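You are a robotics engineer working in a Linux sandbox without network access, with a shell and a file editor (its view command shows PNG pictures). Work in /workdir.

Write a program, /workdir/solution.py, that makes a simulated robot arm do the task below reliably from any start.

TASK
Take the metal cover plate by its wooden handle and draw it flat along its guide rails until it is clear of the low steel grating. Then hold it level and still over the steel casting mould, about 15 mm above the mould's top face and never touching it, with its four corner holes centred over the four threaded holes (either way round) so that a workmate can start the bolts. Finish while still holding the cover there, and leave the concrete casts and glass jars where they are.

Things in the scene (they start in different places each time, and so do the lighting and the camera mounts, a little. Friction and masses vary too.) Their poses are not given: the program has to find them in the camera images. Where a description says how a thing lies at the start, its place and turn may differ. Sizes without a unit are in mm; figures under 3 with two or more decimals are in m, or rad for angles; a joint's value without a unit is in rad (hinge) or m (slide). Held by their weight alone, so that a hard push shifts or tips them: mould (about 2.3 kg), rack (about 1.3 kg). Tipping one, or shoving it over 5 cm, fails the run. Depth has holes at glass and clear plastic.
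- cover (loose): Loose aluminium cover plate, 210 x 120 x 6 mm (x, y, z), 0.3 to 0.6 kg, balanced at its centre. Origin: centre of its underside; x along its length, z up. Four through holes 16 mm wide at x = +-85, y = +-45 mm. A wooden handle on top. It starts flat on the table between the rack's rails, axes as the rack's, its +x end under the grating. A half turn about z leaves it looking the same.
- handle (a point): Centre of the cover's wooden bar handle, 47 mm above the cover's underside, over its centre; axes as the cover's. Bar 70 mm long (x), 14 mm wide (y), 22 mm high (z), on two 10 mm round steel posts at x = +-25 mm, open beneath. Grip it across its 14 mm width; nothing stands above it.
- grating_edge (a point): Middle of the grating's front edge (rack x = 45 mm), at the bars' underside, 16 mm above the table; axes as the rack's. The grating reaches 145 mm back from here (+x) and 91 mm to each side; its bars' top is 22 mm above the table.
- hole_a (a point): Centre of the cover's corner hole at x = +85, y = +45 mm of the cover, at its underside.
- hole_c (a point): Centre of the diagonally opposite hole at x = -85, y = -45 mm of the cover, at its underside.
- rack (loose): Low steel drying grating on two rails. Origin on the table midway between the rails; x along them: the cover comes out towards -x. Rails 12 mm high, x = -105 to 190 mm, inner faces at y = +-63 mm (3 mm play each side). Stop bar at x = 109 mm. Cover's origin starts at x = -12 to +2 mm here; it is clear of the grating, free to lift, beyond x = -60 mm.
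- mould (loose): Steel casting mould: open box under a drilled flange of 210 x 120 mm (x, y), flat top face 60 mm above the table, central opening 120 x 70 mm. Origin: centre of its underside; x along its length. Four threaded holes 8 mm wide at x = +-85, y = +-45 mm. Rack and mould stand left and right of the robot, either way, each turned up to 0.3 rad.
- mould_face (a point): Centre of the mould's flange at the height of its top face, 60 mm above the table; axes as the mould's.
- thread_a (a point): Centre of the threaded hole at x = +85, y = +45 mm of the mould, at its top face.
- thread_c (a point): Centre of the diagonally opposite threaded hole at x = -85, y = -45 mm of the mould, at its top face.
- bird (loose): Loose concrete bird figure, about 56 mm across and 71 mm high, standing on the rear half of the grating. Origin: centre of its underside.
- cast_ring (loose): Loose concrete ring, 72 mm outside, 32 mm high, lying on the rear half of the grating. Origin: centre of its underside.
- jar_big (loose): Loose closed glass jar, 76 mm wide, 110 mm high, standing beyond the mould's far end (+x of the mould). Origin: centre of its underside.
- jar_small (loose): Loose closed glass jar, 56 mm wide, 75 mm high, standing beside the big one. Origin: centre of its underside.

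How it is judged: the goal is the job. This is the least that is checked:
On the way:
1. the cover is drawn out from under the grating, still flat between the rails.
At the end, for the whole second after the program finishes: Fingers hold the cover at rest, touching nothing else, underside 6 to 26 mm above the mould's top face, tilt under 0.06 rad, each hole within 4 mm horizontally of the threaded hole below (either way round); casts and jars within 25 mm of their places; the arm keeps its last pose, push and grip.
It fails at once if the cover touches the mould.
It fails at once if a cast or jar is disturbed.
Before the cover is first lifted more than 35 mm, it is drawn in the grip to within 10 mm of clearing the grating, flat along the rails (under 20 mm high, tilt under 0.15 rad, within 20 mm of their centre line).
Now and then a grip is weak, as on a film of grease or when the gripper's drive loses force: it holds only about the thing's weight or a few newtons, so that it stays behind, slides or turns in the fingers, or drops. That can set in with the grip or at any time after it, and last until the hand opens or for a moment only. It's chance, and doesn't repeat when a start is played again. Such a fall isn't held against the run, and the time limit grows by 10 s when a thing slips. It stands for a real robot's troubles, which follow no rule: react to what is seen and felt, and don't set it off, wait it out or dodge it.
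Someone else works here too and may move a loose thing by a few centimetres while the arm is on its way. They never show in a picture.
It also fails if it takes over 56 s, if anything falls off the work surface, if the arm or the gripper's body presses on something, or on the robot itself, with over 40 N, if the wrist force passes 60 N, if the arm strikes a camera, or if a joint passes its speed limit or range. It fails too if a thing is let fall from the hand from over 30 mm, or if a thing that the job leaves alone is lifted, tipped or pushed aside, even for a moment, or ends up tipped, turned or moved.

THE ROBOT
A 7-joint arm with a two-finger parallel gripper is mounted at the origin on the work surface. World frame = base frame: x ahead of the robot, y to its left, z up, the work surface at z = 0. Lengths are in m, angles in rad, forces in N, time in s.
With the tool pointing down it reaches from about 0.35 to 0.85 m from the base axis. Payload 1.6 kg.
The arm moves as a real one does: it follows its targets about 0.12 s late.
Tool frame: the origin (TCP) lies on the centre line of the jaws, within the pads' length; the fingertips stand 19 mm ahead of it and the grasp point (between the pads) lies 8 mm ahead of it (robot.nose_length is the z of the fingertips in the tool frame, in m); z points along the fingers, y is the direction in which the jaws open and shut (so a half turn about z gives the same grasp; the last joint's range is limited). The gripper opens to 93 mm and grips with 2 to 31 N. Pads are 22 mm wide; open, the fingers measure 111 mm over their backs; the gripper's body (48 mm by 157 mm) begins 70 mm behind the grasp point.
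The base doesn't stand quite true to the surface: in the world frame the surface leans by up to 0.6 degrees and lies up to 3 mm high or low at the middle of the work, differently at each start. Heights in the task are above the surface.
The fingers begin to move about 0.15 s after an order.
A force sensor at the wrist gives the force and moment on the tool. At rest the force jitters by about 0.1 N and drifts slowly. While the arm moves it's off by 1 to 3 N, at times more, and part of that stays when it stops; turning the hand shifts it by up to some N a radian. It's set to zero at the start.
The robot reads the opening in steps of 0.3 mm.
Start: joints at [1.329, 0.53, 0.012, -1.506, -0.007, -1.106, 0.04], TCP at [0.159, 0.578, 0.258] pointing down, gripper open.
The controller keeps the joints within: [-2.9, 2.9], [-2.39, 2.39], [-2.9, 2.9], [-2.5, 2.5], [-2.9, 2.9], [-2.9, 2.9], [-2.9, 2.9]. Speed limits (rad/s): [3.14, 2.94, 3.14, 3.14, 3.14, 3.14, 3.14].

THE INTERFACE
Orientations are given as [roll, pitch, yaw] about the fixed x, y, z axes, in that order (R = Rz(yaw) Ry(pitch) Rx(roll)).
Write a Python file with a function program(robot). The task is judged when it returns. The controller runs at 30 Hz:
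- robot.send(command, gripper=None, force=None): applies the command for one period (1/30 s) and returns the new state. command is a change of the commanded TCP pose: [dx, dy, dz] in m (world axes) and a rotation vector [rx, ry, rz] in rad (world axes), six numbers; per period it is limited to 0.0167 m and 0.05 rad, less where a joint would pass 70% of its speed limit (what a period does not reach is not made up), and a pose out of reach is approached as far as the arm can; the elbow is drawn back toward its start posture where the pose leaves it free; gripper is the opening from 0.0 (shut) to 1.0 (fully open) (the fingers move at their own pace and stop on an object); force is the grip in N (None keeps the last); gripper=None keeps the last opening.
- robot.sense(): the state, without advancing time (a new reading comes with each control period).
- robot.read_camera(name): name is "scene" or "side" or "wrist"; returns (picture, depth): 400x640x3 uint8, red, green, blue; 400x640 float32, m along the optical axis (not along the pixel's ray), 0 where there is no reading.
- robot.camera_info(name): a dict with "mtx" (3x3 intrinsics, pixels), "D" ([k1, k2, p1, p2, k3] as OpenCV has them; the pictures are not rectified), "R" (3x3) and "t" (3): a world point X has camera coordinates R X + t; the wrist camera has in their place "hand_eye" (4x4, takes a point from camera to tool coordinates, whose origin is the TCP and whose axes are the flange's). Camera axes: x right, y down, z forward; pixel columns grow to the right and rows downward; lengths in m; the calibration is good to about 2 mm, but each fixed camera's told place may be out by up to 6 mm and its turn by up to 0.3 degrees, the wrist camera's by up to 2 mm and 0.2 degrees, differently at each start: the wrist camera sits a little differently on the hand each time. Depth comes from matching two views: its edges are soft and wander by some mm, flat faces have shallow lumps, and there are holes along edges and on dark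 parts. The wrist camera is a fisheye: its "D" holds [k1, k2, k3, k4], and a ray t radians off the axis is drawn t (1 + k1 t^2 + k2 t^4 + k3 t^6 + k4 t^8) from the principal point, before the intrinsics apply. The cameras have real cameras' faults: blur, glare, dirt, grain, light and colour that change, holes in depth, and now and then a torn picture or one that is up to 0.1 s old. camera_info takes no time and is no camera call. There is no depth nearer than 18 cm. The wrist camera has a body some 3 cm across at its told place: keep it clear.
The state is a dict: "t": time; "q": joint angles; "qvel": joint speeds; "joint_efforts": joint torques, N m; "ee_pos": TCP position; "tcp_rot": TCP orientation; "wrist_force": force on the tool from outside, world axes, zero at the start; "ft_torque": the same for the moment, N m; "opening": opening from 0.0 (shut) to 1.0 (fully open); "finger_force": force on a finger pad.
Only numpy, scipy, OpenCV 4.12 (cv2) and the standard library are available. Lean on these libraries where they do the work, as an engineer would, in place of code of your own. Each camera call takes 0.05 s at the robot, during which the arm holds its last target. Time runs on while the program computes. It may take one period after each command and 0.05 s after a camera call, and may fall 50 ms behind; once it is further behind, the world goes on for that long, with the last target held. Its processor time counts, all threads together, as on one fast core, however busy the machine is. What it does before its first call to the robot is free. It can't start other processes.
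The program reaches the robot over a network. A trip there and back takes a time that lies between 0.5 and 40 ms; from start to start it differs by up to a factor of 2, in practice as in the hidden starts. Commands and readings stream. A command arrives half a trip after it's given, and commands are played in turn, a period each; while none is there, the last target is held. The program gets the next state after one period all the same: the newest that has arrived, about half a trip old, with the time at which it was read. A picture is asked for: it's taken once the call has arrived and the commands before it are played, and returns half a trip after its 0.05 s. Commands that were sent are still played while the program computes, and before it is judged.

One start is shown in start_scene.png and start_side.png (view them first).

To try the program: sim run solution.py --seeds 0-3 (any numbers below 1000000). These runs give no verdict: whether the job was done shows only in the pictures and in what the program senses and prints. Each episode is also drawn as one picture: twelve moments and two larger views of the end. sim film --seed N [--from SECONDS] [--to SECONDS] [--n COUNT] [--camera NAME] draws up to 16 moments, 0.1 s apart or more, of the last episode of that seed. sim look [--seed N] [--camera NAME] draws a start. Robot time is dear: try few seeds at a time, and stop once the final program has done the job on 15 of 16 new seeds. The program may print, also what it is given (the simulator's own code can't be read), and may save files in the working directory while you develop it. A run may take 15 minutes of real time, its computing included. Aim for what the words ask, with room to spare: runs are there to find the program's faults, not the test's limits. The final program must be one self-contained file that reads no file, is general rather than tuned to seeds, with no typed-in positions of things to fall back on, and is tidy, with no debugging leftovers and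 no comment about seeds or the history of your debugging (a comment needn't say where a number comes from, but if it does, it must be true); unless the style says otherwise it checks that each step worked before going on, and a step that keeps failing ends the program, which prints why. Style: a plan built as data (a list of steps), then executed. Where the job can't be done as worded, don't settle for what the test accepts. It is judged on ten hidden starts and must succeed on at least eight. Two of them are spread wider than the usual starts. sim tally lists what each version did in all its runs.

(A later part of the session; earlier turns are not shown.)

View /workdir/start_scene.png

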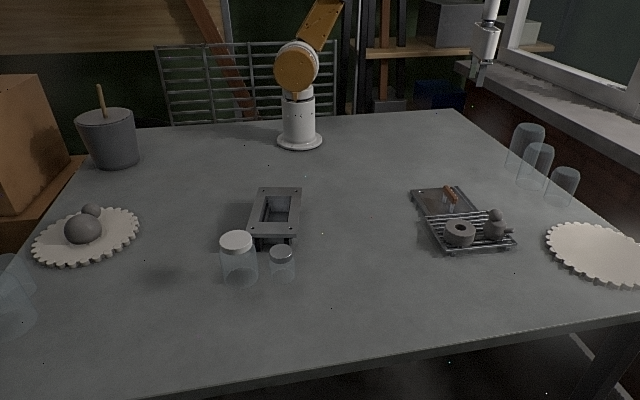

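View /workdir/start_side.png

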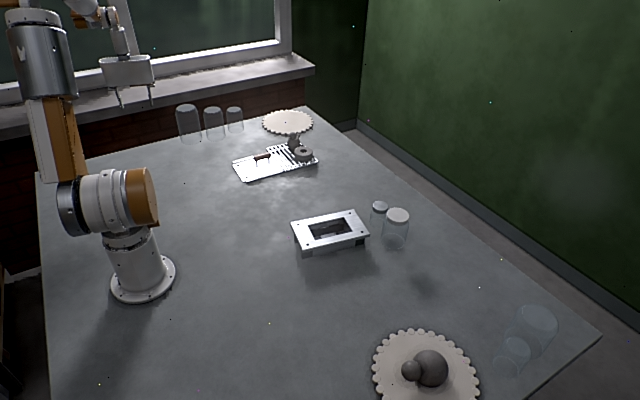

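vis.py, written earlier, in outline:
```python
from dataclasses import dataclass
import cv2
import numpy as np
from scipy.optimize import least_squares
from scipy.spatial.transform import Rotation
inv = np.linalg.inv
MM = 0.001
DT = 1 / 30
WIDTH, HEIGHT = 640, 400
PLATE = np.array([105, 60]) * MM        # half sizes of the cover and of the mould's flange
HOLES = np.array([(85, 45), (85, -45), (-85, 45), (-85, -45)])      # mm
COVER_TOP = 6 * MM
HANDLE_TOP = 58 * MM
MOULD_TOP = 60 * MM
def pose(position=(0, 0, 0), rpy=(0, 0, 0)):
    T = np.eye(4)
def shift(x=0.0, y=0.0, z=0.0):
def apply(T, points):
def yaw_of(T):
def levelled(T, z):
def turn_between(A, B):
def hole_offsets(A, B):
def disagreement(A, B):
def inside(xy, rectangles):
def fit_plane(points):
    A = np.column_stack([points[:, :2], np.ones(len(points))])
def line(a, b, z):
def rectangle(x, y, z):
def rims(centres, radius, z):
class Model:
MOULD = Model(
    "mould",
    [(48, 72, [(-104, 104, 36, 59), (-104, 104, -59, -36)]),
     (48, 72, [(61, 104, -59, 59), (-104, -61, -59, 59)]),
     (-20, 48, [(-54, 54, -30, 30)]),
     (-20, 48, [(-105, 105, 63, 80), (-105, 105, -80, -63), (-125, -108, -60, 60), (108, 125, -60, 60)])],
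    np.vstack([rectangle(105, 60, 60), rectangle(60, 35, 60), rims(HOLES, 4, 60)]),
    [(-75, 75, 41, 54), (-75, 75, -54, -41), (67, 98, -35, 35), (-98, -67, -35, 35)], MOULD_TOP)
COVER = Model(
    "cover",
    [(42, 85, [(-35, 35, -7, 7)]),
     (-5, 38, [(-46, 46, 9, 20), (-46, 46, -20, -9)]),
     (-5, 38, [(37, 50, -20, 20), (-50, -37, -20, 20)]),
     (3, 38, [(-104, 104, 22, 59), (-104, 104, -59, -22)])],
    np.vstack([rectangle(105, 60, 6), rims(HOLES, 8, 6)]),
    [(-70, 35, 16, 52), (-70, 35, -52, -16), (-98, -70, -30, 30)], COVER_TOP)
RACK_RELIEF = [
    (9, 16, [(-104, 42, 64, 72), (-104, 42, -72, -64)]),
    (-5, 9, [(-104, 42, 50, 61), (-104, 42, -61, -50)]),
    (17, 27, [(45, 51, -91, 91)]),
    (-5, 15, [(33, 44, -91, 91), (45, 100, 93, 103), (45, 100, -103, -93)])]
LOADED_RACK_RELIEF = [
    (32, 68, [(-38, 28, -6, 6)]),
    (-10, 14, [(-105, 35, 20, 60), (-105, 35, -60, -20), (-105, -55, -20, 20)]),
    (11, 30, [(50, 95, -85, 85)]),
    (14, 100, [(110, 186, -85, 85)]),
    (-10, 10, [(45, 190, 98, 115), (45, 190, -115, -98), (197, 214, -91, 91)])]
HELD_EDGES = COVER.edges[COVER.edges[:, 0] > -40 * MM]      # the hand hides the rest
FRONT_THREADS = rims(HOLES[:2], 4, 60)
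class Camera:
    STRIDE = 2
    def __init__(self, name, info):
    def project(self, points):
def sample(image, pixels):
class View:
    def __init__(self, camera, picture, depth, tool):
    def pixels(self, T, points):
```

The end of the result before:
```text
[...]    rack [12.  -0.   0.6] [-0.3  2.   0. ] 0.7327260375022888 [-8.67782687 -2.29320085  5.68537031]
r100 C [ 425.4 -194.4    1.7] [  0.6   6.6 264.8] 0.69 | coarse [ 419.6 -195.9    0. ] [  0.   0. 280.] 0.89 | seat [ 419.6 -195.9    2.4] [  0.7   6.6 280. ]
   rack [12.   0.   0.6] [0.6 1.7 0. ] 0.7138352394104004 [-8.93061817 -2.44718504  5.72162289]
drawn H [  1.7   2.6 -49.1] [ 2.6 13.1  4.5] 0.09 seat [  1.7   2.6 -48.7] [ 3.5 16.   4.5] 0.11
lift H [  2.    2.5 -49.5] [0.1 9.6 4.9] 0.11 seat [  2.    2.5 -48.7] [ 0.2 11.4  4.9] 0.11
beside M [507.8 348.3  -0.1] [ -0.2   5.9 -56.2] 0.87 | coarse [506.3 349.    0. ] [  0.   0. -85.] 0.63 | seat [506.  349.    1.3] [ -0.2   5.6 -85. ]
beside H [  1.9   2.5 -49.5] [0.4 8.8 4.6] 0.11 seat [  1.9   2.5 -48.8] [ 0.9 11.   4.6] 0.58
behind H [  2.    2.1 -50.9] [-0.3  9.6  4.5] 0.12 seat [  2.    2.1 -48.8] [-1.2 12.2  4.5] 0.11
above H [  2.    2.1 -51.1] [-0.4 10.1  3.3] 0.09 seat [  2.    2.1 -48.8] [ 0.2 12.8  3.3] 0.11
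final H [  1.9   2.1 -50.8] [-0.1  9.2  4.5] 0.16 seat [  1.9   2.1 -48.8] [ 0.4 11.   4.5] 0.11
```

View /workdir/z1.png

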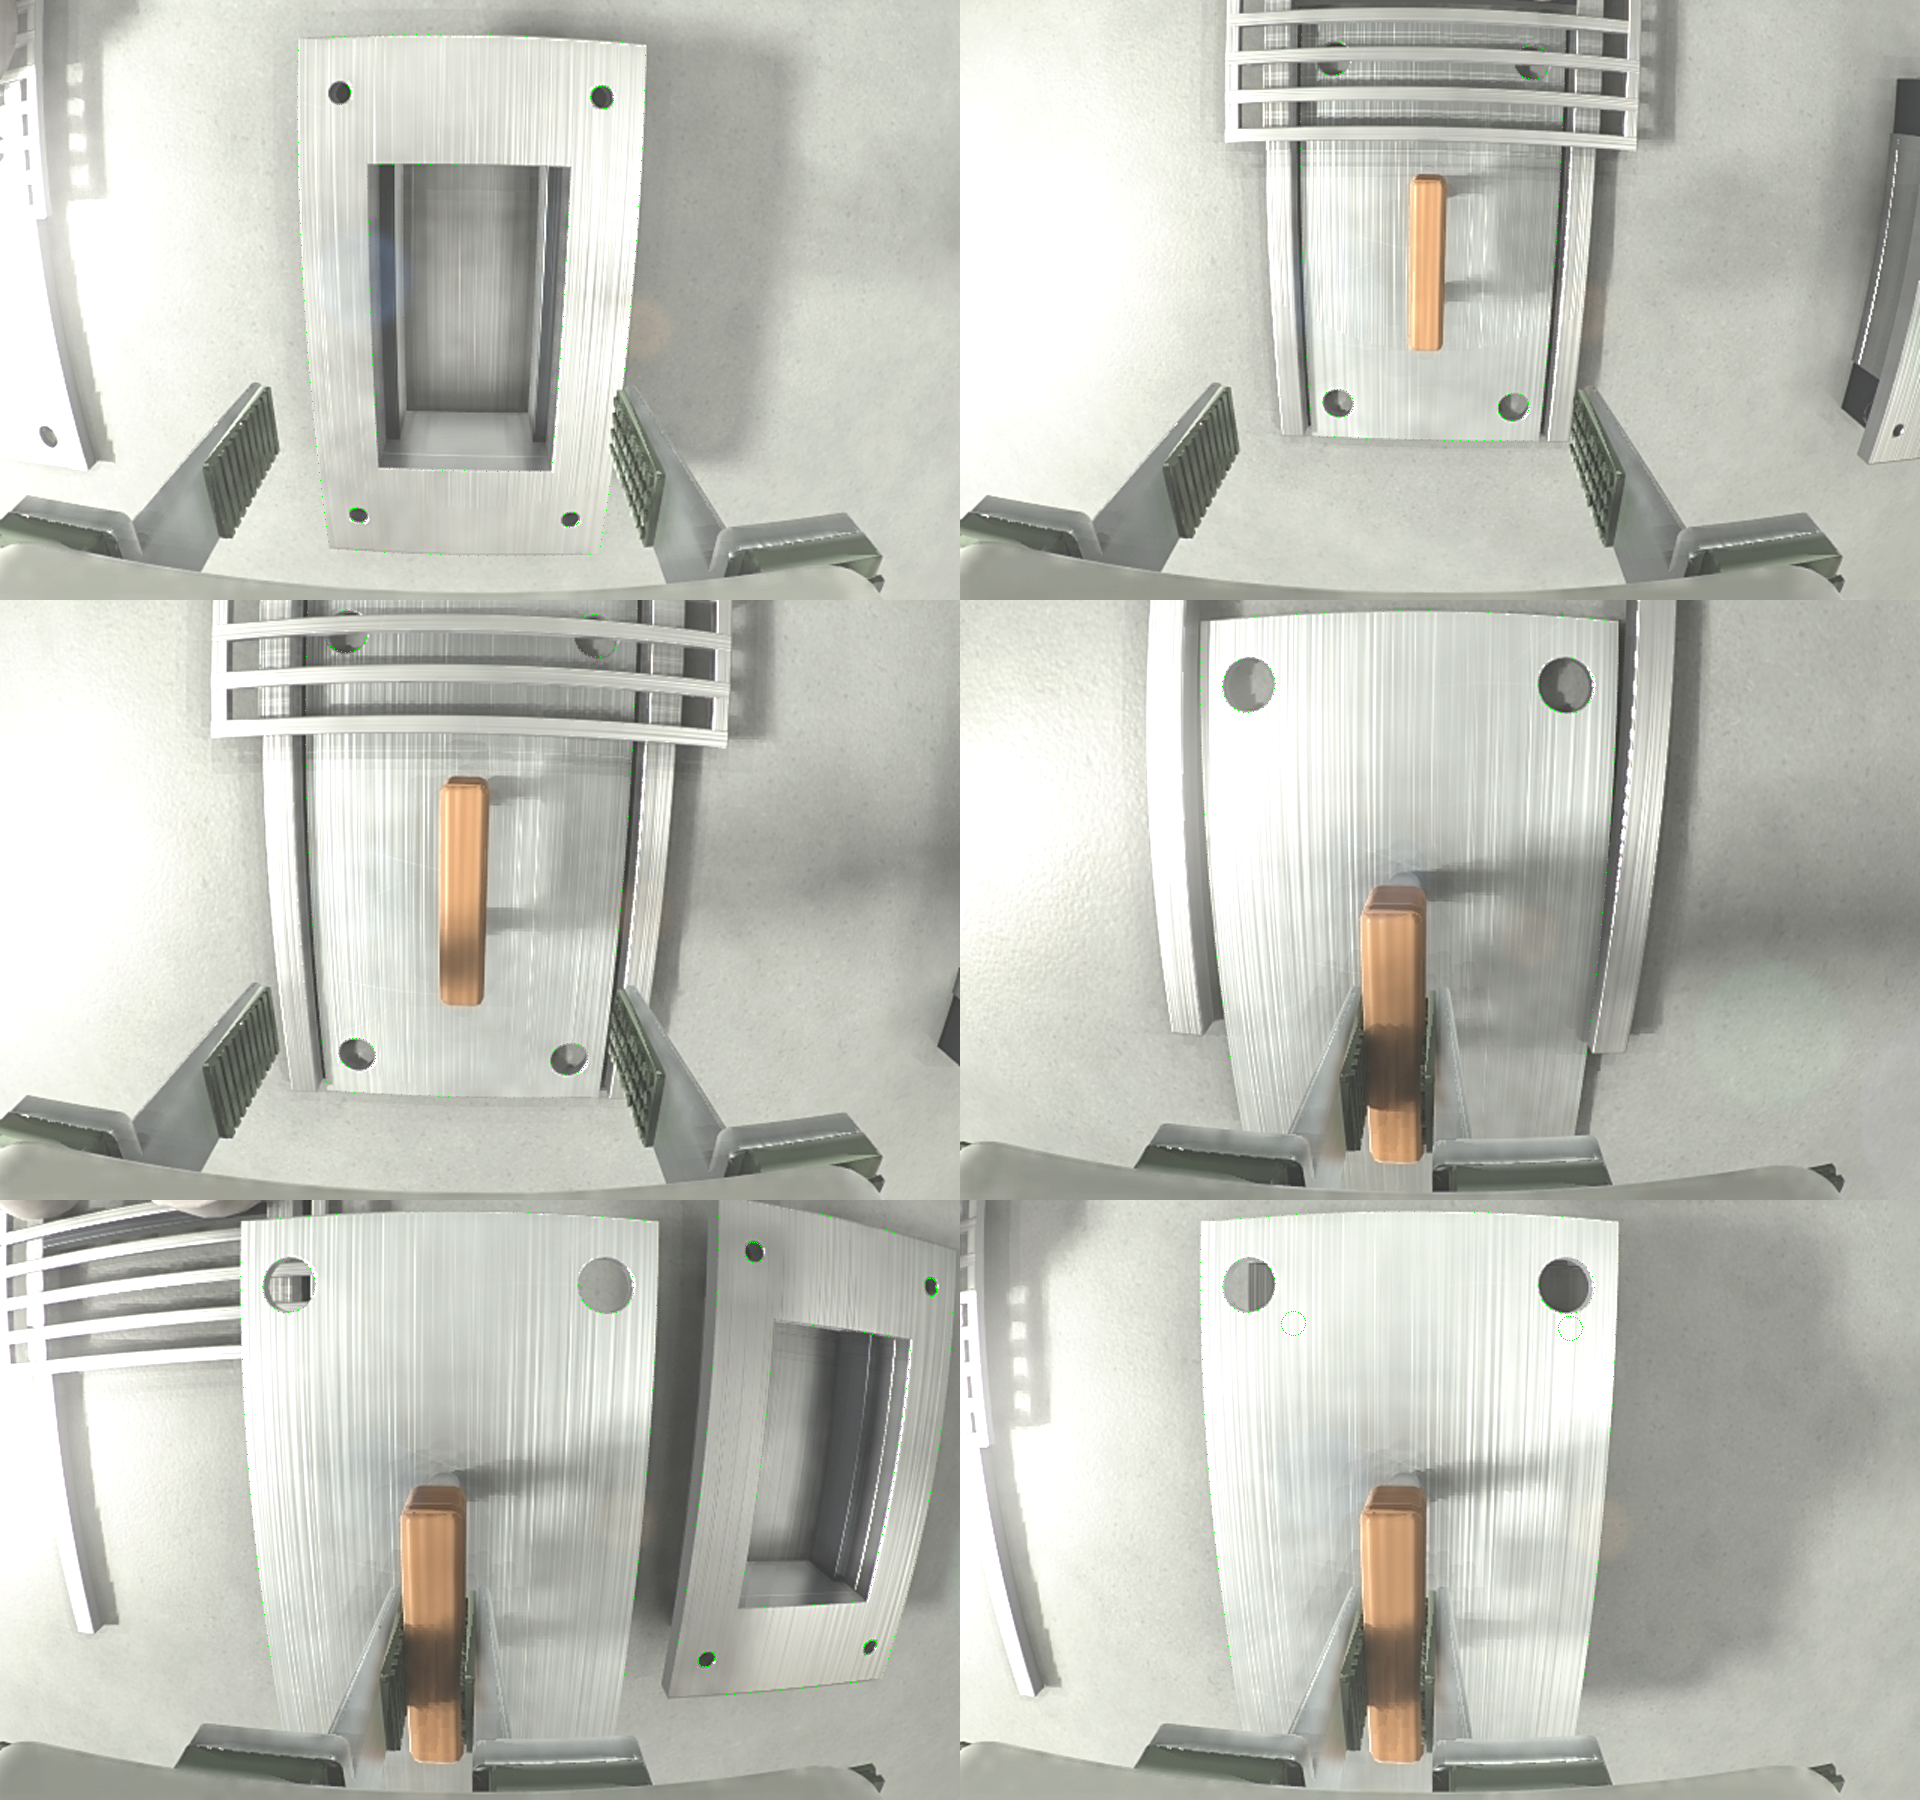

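```bash
cd /workdir; cat > v4.py <<'E'
from vis import *
import pickle
np.set_printoptions(suppress=True,linewidth=200)
D=pickle.load(open('d/w_71309.pkl','rb'))
for s,T in D['log'][::2]:
    if 8<s['t']<11.8 or s['t']>22.2: print(round(s['t'],2),(T[:3,3]*1e3).round(1),((s['ee_pos']-T[:3,3])*1e3).round(2),(turn_between(T,pose(s['ee_pos'],s['tcp_rot']))*1e3).round(1),s['wrist_force'].round(1),round(s['opening']*93,1),round(s['finger_force'],1))
E
python v4.py
```

View /workdir/pics/film_9_2.png

```text
8.12 [ 418.3 -190.   159.3] [ 0.08 -0.08  1.12] [ 0.  -0.8  0.1] [-5.  -0.4  0.3] 93.1 0.0
8.18 [ 417.9 -190.1  154.3] [ 0.44 -0.    6.12] [ 0.1 -0.6  0. ] [-4.7 -0.3  0.4] 93.1 0.0
8.25 [ 417.2 -190.2  145. ] [ 2.16 -0.2  14.36] [-1.  -3.5  0.4] [-5.3 -0.2  0.7] 93.1 0.0
8.32 [ 416.2 -190.4  133.1] [ 3.81 -0.31 21.81] [-2.6 -7.   1. ] [-5.1 -0.5  0.9] 93.1 0.0
8.38 [ 415.2 -190.6  120.7] [ 3.81 -0.24 25.42] [-2.8 -6.7  0.7] [-5.2 -0.3  1.2] 93.1 0.0
8.45 [ 414.3 -190.8  109.9] [ 3.15 -0.03 24.51] [-2.1 -4.5  0.6] [-4.4 -0.2 -0. ] 93.1 0.0
8.52 [ 413.7 -190.9  102.6] [ 2.1   0.25 19.3 ] [-0.9 -1.5  0.6] [-5.5 -0.2 -0.1] 93.1 0.0
8.58 [ 413.5 -191.   100. ] [ 0.71  0.45 10.75] [0.4 1.8 0.5] [-5.   0.1 -0.9] 93.1 0.0
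8.65 [ 413.5 -191.   100. ] [-0.63  0.62  2.94] [1.7 4.9 0.4] [-5.3 -0.3 -0.9] 93.1 0.0
8.72 [ 413.5 -191.   100. ] [-1.06  0.59 -0.37] [2.  5.6 0.3] [-5.3 -0.3 -0.8] 93.1 0.0
8.78 [ 413.5 -191.   100. ] [-0.38  0.26 -0.37] [0.9 2.6 0.3] [-4.9 -0.2 -0.3] 93.1 0.0
8.85 [ 413.5 -191.   100. ] [0.25 0.09 0.49] [ 0.1 -0.3  0.4] [-5.  -0.4  0.2] 93.1 0.0
8.92 [ 413.5 -191.   100. ] [0.62 0.01 1.19] [-0.4 -2.3  0.5] [-5.4 -0.3  0.1] 93.1 0.0
8.98 [ 413.5 -191.   100. ] [0.75 0.02 1.39] [-0.5 -2.9  0.5] [-5.2 -0.2  0. ] 93.1 0.0
9.05 [ 413.5 -191.   100. ] [0.75 0.06 1.39] [-0.3 -3.   0.5] [-5.1 -0.3 -0.1] 93.1 0.0
9.18 [ 413.5 -191.   100. ] [ 0.44 -0.24  1.25] [-0.3 -2.6 -0.3] [-5.  -0.5  0.1] 93.1 0.0
9.25 [ 413.5 -191.   100. ] [ 0.26 -0.34  1.04] [-0.3 -2.1 -0.6] [-4.9 -0.2  0.1] 93.1 0.0
9.32 [ 413.8 -190.9   99.2] [-0.18 -0.42  1.6 ] [-0.2 -1.7 -0.7] [-5.2 -0.2 -0. ] 93.1 0.0
9.38 [ 414.8 -190.7   96.9] [-1.14 -0.53  3.61] [-0.1 -1.4 -0.7] [-5.5 -0.4  0.2] 82.7 0.0
9.45 [ 416.3 -190.4   93.2] [-2.26 -0.71  6.35] [-0.3 -1.8 -0.6] [-5.2 -0.3  0.3] 65.3 0.0
9.52 [ 418.3 -190.    88.4] [-3.66 -0.95  8.94] [-0.5 -1.6 -0.5] [-5.3 -0.2  0.5] 51.3 0.0
9.58 [ 420.6 -189.5   82.7] [-4.82 -1.33 10.94] [-0.8 -1.1 -1.2] [-5.4  0.1  0.8] 47.6 0.0
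9.65 [ 423.1 -189.    76.6] [-5.29 -1.48 12.13] [-0.7 -0.8 -1.1] [-4.9 -0.7  0.3] 46.8 0.0
9.72 [ 425.7 -188.5   70.3] [-5.36 -1.31 12.45] [-0.3 -0.3 -0.7] [-5.  -0.4  0.4] 46.5 0.0
9.78 [ 428.2 -188.    64.4] [-5.26 -1.04 11.99] [ 0.2  0.3 -0.2] [-5.1 -0.8  0.5] 46.5 0.0
9.85 [ 430.3 -187.6   59.1] [-4.94 -0.84 10.9 ] [0.5 0.9 0. ] [-5.1 -0.5  0.3] 46.5 0.0
9.92 [ 432.1 -187.2   54.8] [-4.36 -0.65  9.23] [0.7 1.2 0.1] [-5.2 -0.3 -0.2] 46.5 0.0
9.98 [ 433.4 -186.9   51.8] [-3.51 -0.43  7.05] [0.8 1.4 0.2] [-4.9 -0.1 -0.4] 46.5 0.0
10.05 [ 434.  -186.8   50.2] [-2.42 -0.21  4.49] [0.8 1.3 0.2] [-4.3 -0.1  0.4] 46.5 0.0
10.12 [ 434.1 -186.8   50. ] [-1.28  0.02  1.87] [0.8 1.2 0.3] [-4.8 -0.5 -0.1] 46.5 0.0
10.18 [ 434.1 -186.8   50. ] [-0.62  0.12  0.51] [0.7 0.9 0.2] [-4.7 -0.2  0.2] 46.5 0.0
10.25 [ 434.1 -186.8   50. ] [-0.21  0.12  0.35] [0.4 0.1 0.1] [-4.8 -0.5  0.2] 46.5 0.0
10.32 [ 434.1 -186.8   50. ] [0.01 0.14 0.43] [ 0.3 -0.6 -0. ] [-4.8 -0.5  0.1] 46.5 0.0
10.38 [ 434.1 -186.8   50. ] [0.15 0.2  0.54] [ 0.3 -1.  -0.2] [-4.8 -0.5  0.1] 46.5 0.0
10.45 [ 434.1 -186.8   50. ] [0.26 0.26 0.61] [ 0.3 -1.2  0.1] [-4.8 -0.3  0.2] 46.5 0.0
10.52 [ 434.1 -186.8   50. ] [0.35 0.34 0.61] [ 0.4 -1.4  0.3] [-4.8 -0.5  0.2] 46.5 0.0
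10.58 [ 434.1 -186.8   50. ] [0.38 0.35 0.63] [ 0.4 -1.4  0.4] [-4.8 -0.4  0.1] 46.5 0.0
10.72 [ 434.1 -186.8   50. ] [0.3  0.11 0.71] [ 0.  -1.5  0.1] [-5.  -0.4  0.1] 46.5 0.0
10.78 [ 434.1 -186.8   50. ] [0.28 0.06 0.72] [-0.  -1.5  0.1] [-4.8 -0.2 -0.1] 46.5 0.0
10.85 [ 434.1 -186.8   50. ] [0.28 0.02 0.74] [-0.1 -1.6  0. ] [-4.9 -0.3  0.1] 43.1 0.0
10.92 [ 434.1 -186.8   50. ] [ 0.42 -0.27  0.82] [-0.7 -2.1  0.3] [-3.4 -8.1 -0.9] 28.0 2.2
10.98 [ 434.1 -186.8   50. ] [ 0.78 -0.78  0.97] [-1.6 -3.   0.8] [-5.8 -0.8 -4. ] 13.7 30.9
11.05 [ 434.1 -186.8   50. ] [ 0.49 -0.44  0.87] [-0.6 -1.9 -1. ] [-5.3 -0.7  2.9] 13.7 30.9
11.12 [ 434.1 -186.8   50. ] [ 0.48 -0.44  0.87] [-0.6 -1.9 -0.9] [-5.3 -1.   2.8] 13.7 30.9
11.18 [ 434.1 -186.8   50. ] [ 0.49 -0.44  0.88] [-0.6 -2.  -0.7] [-5.3 -1.   2.8] 13.7 30.9
11.25 [ 434.1 -186.8   50. ] [ 0.5  -0.43  0.87] [-0.6 -1.9 -0.4] [-5.4 -1.3  2.8] 13.7 30.9
11.32 [ 434.1 -186.8   50. ] [ 0.5  -0.4   0.86] [-0.6 -1.9 -0.2] [-5.7 -1.7  4.1] 13.7 31.0
11.38 [ 434.1 -186.8   50. ] [ 0.5  -0.41  0.86] [-0.7 -1.9 -0. ] [-5.4 -1.8  4.7] 13.7 31.0
11.45 [ 434.1 -186.8   50. ] [ 0.51 -0.41  0.86] [-0.7 -1.9 -0. ] [-5.1 -1.9  5.5] 13.7 30.9
11.52 [ 434.1 -186.8   50. ] [ 0.5  -0.4   0.86] [-0.7 -2.   0. ] [-4.8 -2.2  5.5] 13.7 31.0
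11.58 [ 434.1 -186.8   50. ] [ 0.49 -0.39  0.85] [-0.7 -2.   0.1] [-4.3 -2.3  5.4] 13.7 31.0
11.65 [ 434.1 -186.8   50. ] [ 0.48 -0.41  0.86] [-0.8 -2.   0. ] [-4.2 -2.4  5.3] 13.7 31.0
11.72 [ 434.1 -186.8   50. ] [ 0.49 -0.4   0.86] [-0.8 -2.1  0.1] [-4.2 -2.5  5.3] 13.7 31.0
11.78 [ 434.1 -186.8   50. ] [ 0.5  -0.4   0.86] [-0.8 -2.1  0.1] [-4.4 -2.5  5.3] 13.7 31.0
22.24 [487.6 349.3 150. ] [-12.59   1.63   0.68] [ 0.  -1.1 -0.1] [-6.   0.8 -5.3] 13.7 31.0
22.31 [494.1 348.5 150. ] [-12.62   1.5    0.37] [-0.3 -0.8 -0.4] [-6.   0.4 -5.7] 13.7 31.0
22.38 [500.1 347.8 150. ] [-11.99   1.36   0.21] [-0.4 -0.7 -0.6] [-6.4  0.1 -5.4] 13.7 31.0
22.44 [505.3 347.1 150. ] [-10.76   1.17   0.13] [-0.5 -0.7 -0.8] [-5.7  0.4 -5.1] 13.7 31.0
22.51 [509.4 346.6 150. ] [-8.99  0.95  0.12] [-0.4 -0.8 -0.9] [-6.2  0.1 -5.1] 13.7 31.0
22.57 [512.3 346.2 150. ] [-6.78  0.66  0.1 ] [-0.4 -0.8 -0.9] [-5.8  1.1 -5.2] 13.7 31.0
22.64 [513.8 346.  150. ] [-4.26  0.35  0.1 ] [-0.4 -0.8 -0.9] [-6.3  0.1 -5. ] 13.7 31.0
22.71 [514. 346. 150.] [-1.72  0.04  0.12] [-0.3 -0.8 -0.8] [-5.9  0.4 -5.6] 13.7 31.0
22.77 [514. 346. 150.] [-0.38 -0.12  0.14] [-0.4 -0.7 -0.7] [-5.6  0.6 -5.3] 13.7 31.0
22.84 [514. 346. 150.] [-0.16 -0.13  0.21] [-0.4 -0.4 -0.3] [-6.   0.6 -5.1] 13.7 31.0
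22.91 [514. 346. 150.] [-0.27  0.01  0.16] [-0.6 -0.1  0.6] [-6.1  0.7 -5.3] 13.7 31.0
22.98 [514. 346. 150.] [-0.29  0.18  0.12] [-0.6 -0.1  0.9] [-6.2  0.6 -5.5] 13.7 31.0
23.04 [514. 346. 150.] [-0.23  0.29  0.19] [-0.5 -0.2  0.9] [-6.4  0.8 -5.4] 13.7 31.0
23.11 [514. 346. 150.] [-0.11  0.3   0.33] [-0.4 -0.5  0.8] [-6.3  0.8 -5.3] 13.7 31.0
23.18 [514. 346. 150.] [0.04 0.28 0.48] [-0.2 -0.7  0.6] [-6.2  0.7 -5.3] 13.7 31.0
23.31 [514. 346. 149.] [0.25 0.28 1.66] [ 0.1 -1.1  0.3] [-6.2  0.5 -5.3] 13.7 31.0
23.38 [514.  346.  146.4] [0.34 0.25 4.29] [ 0.1 -1.3  0.1] [-6.4  0.5 -5.1] 13.7 31.0
23.44 [514.  346.  142.4] [0.59 0.37 7.65] [ 1.  -2.6  0.1] [-6.2  0.6 -5.1] 13.7 31.0
23.51 [514.  346.  137.9] [ 0.73  0.46 10.04] [ 1.6 -3.5  0.1] [-6.   0.5 -4.9] 13.7 31.0
23.57 [514.  346.  133.5] [ 0.59  0.38 10.43] [ 1.4 -3.1  0.1] [-6.5  0.7 -4.8] 13.7 31.0
23.64 [514.  346.  130.1] [0.22 0.16 8.76] [ 0.5 -1.6  0. ] [-6.7  0.5 -5.5] 13.7 31.0
23.71 [514.  346.  128.2] [-0.17 -0.12  5.62] [-0.7 -0.   0. ] [-6.1  0.4 -5.8] 13.7 31.0
23.77 [514. 346. 128.] [-0.43 -0.31  2.03] [-1.5  1.2  0. ] [-6.3  0.4 -5.8] 13.7 31.0
23.84 [514. 346. 128.] [-0.52 -0.36  0.01] [-1.9  1.6 -0. ] [-6.2  0.2 -5.8] 13.7 31.0
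23.91 [514. 346. 128.] [-0.3  -0.26 -0.29] [-1.4  1.  -0. ] [-6.2  0.5 -5.3] 13.7 31.0
23.98 [514. 346. 128.] [-0.05 -0.13 -0.16] [-1.   0.2 -0. ] [-6.   0.6 -5.4] 13.7 31.0
24.04 [514. 346. 128.] [ 0.09 -0.02  0.13] [-0.6 -0.4 -0. ] [-6.2  0.7 -5.5] 13.7 31.0
24.11 [514. 346. 128.] [0.2  0.07 0.41] [-0.2 -0.9 -0. ] [-6.3  0.5 -5.5] 13.7 31.0
24.18 [514. 346. 128.] [0.2  0.07 0.54] [-0.1 -1.  -0. ] [-6.3  0.5 -5.1] 13.7 31.0
24.24 [514. 346. 128.] [0.14 0.07 0.55] [-0.1 -0.9  0. ] [-6.4  0.4 -5.4] 13.7 31.0
```

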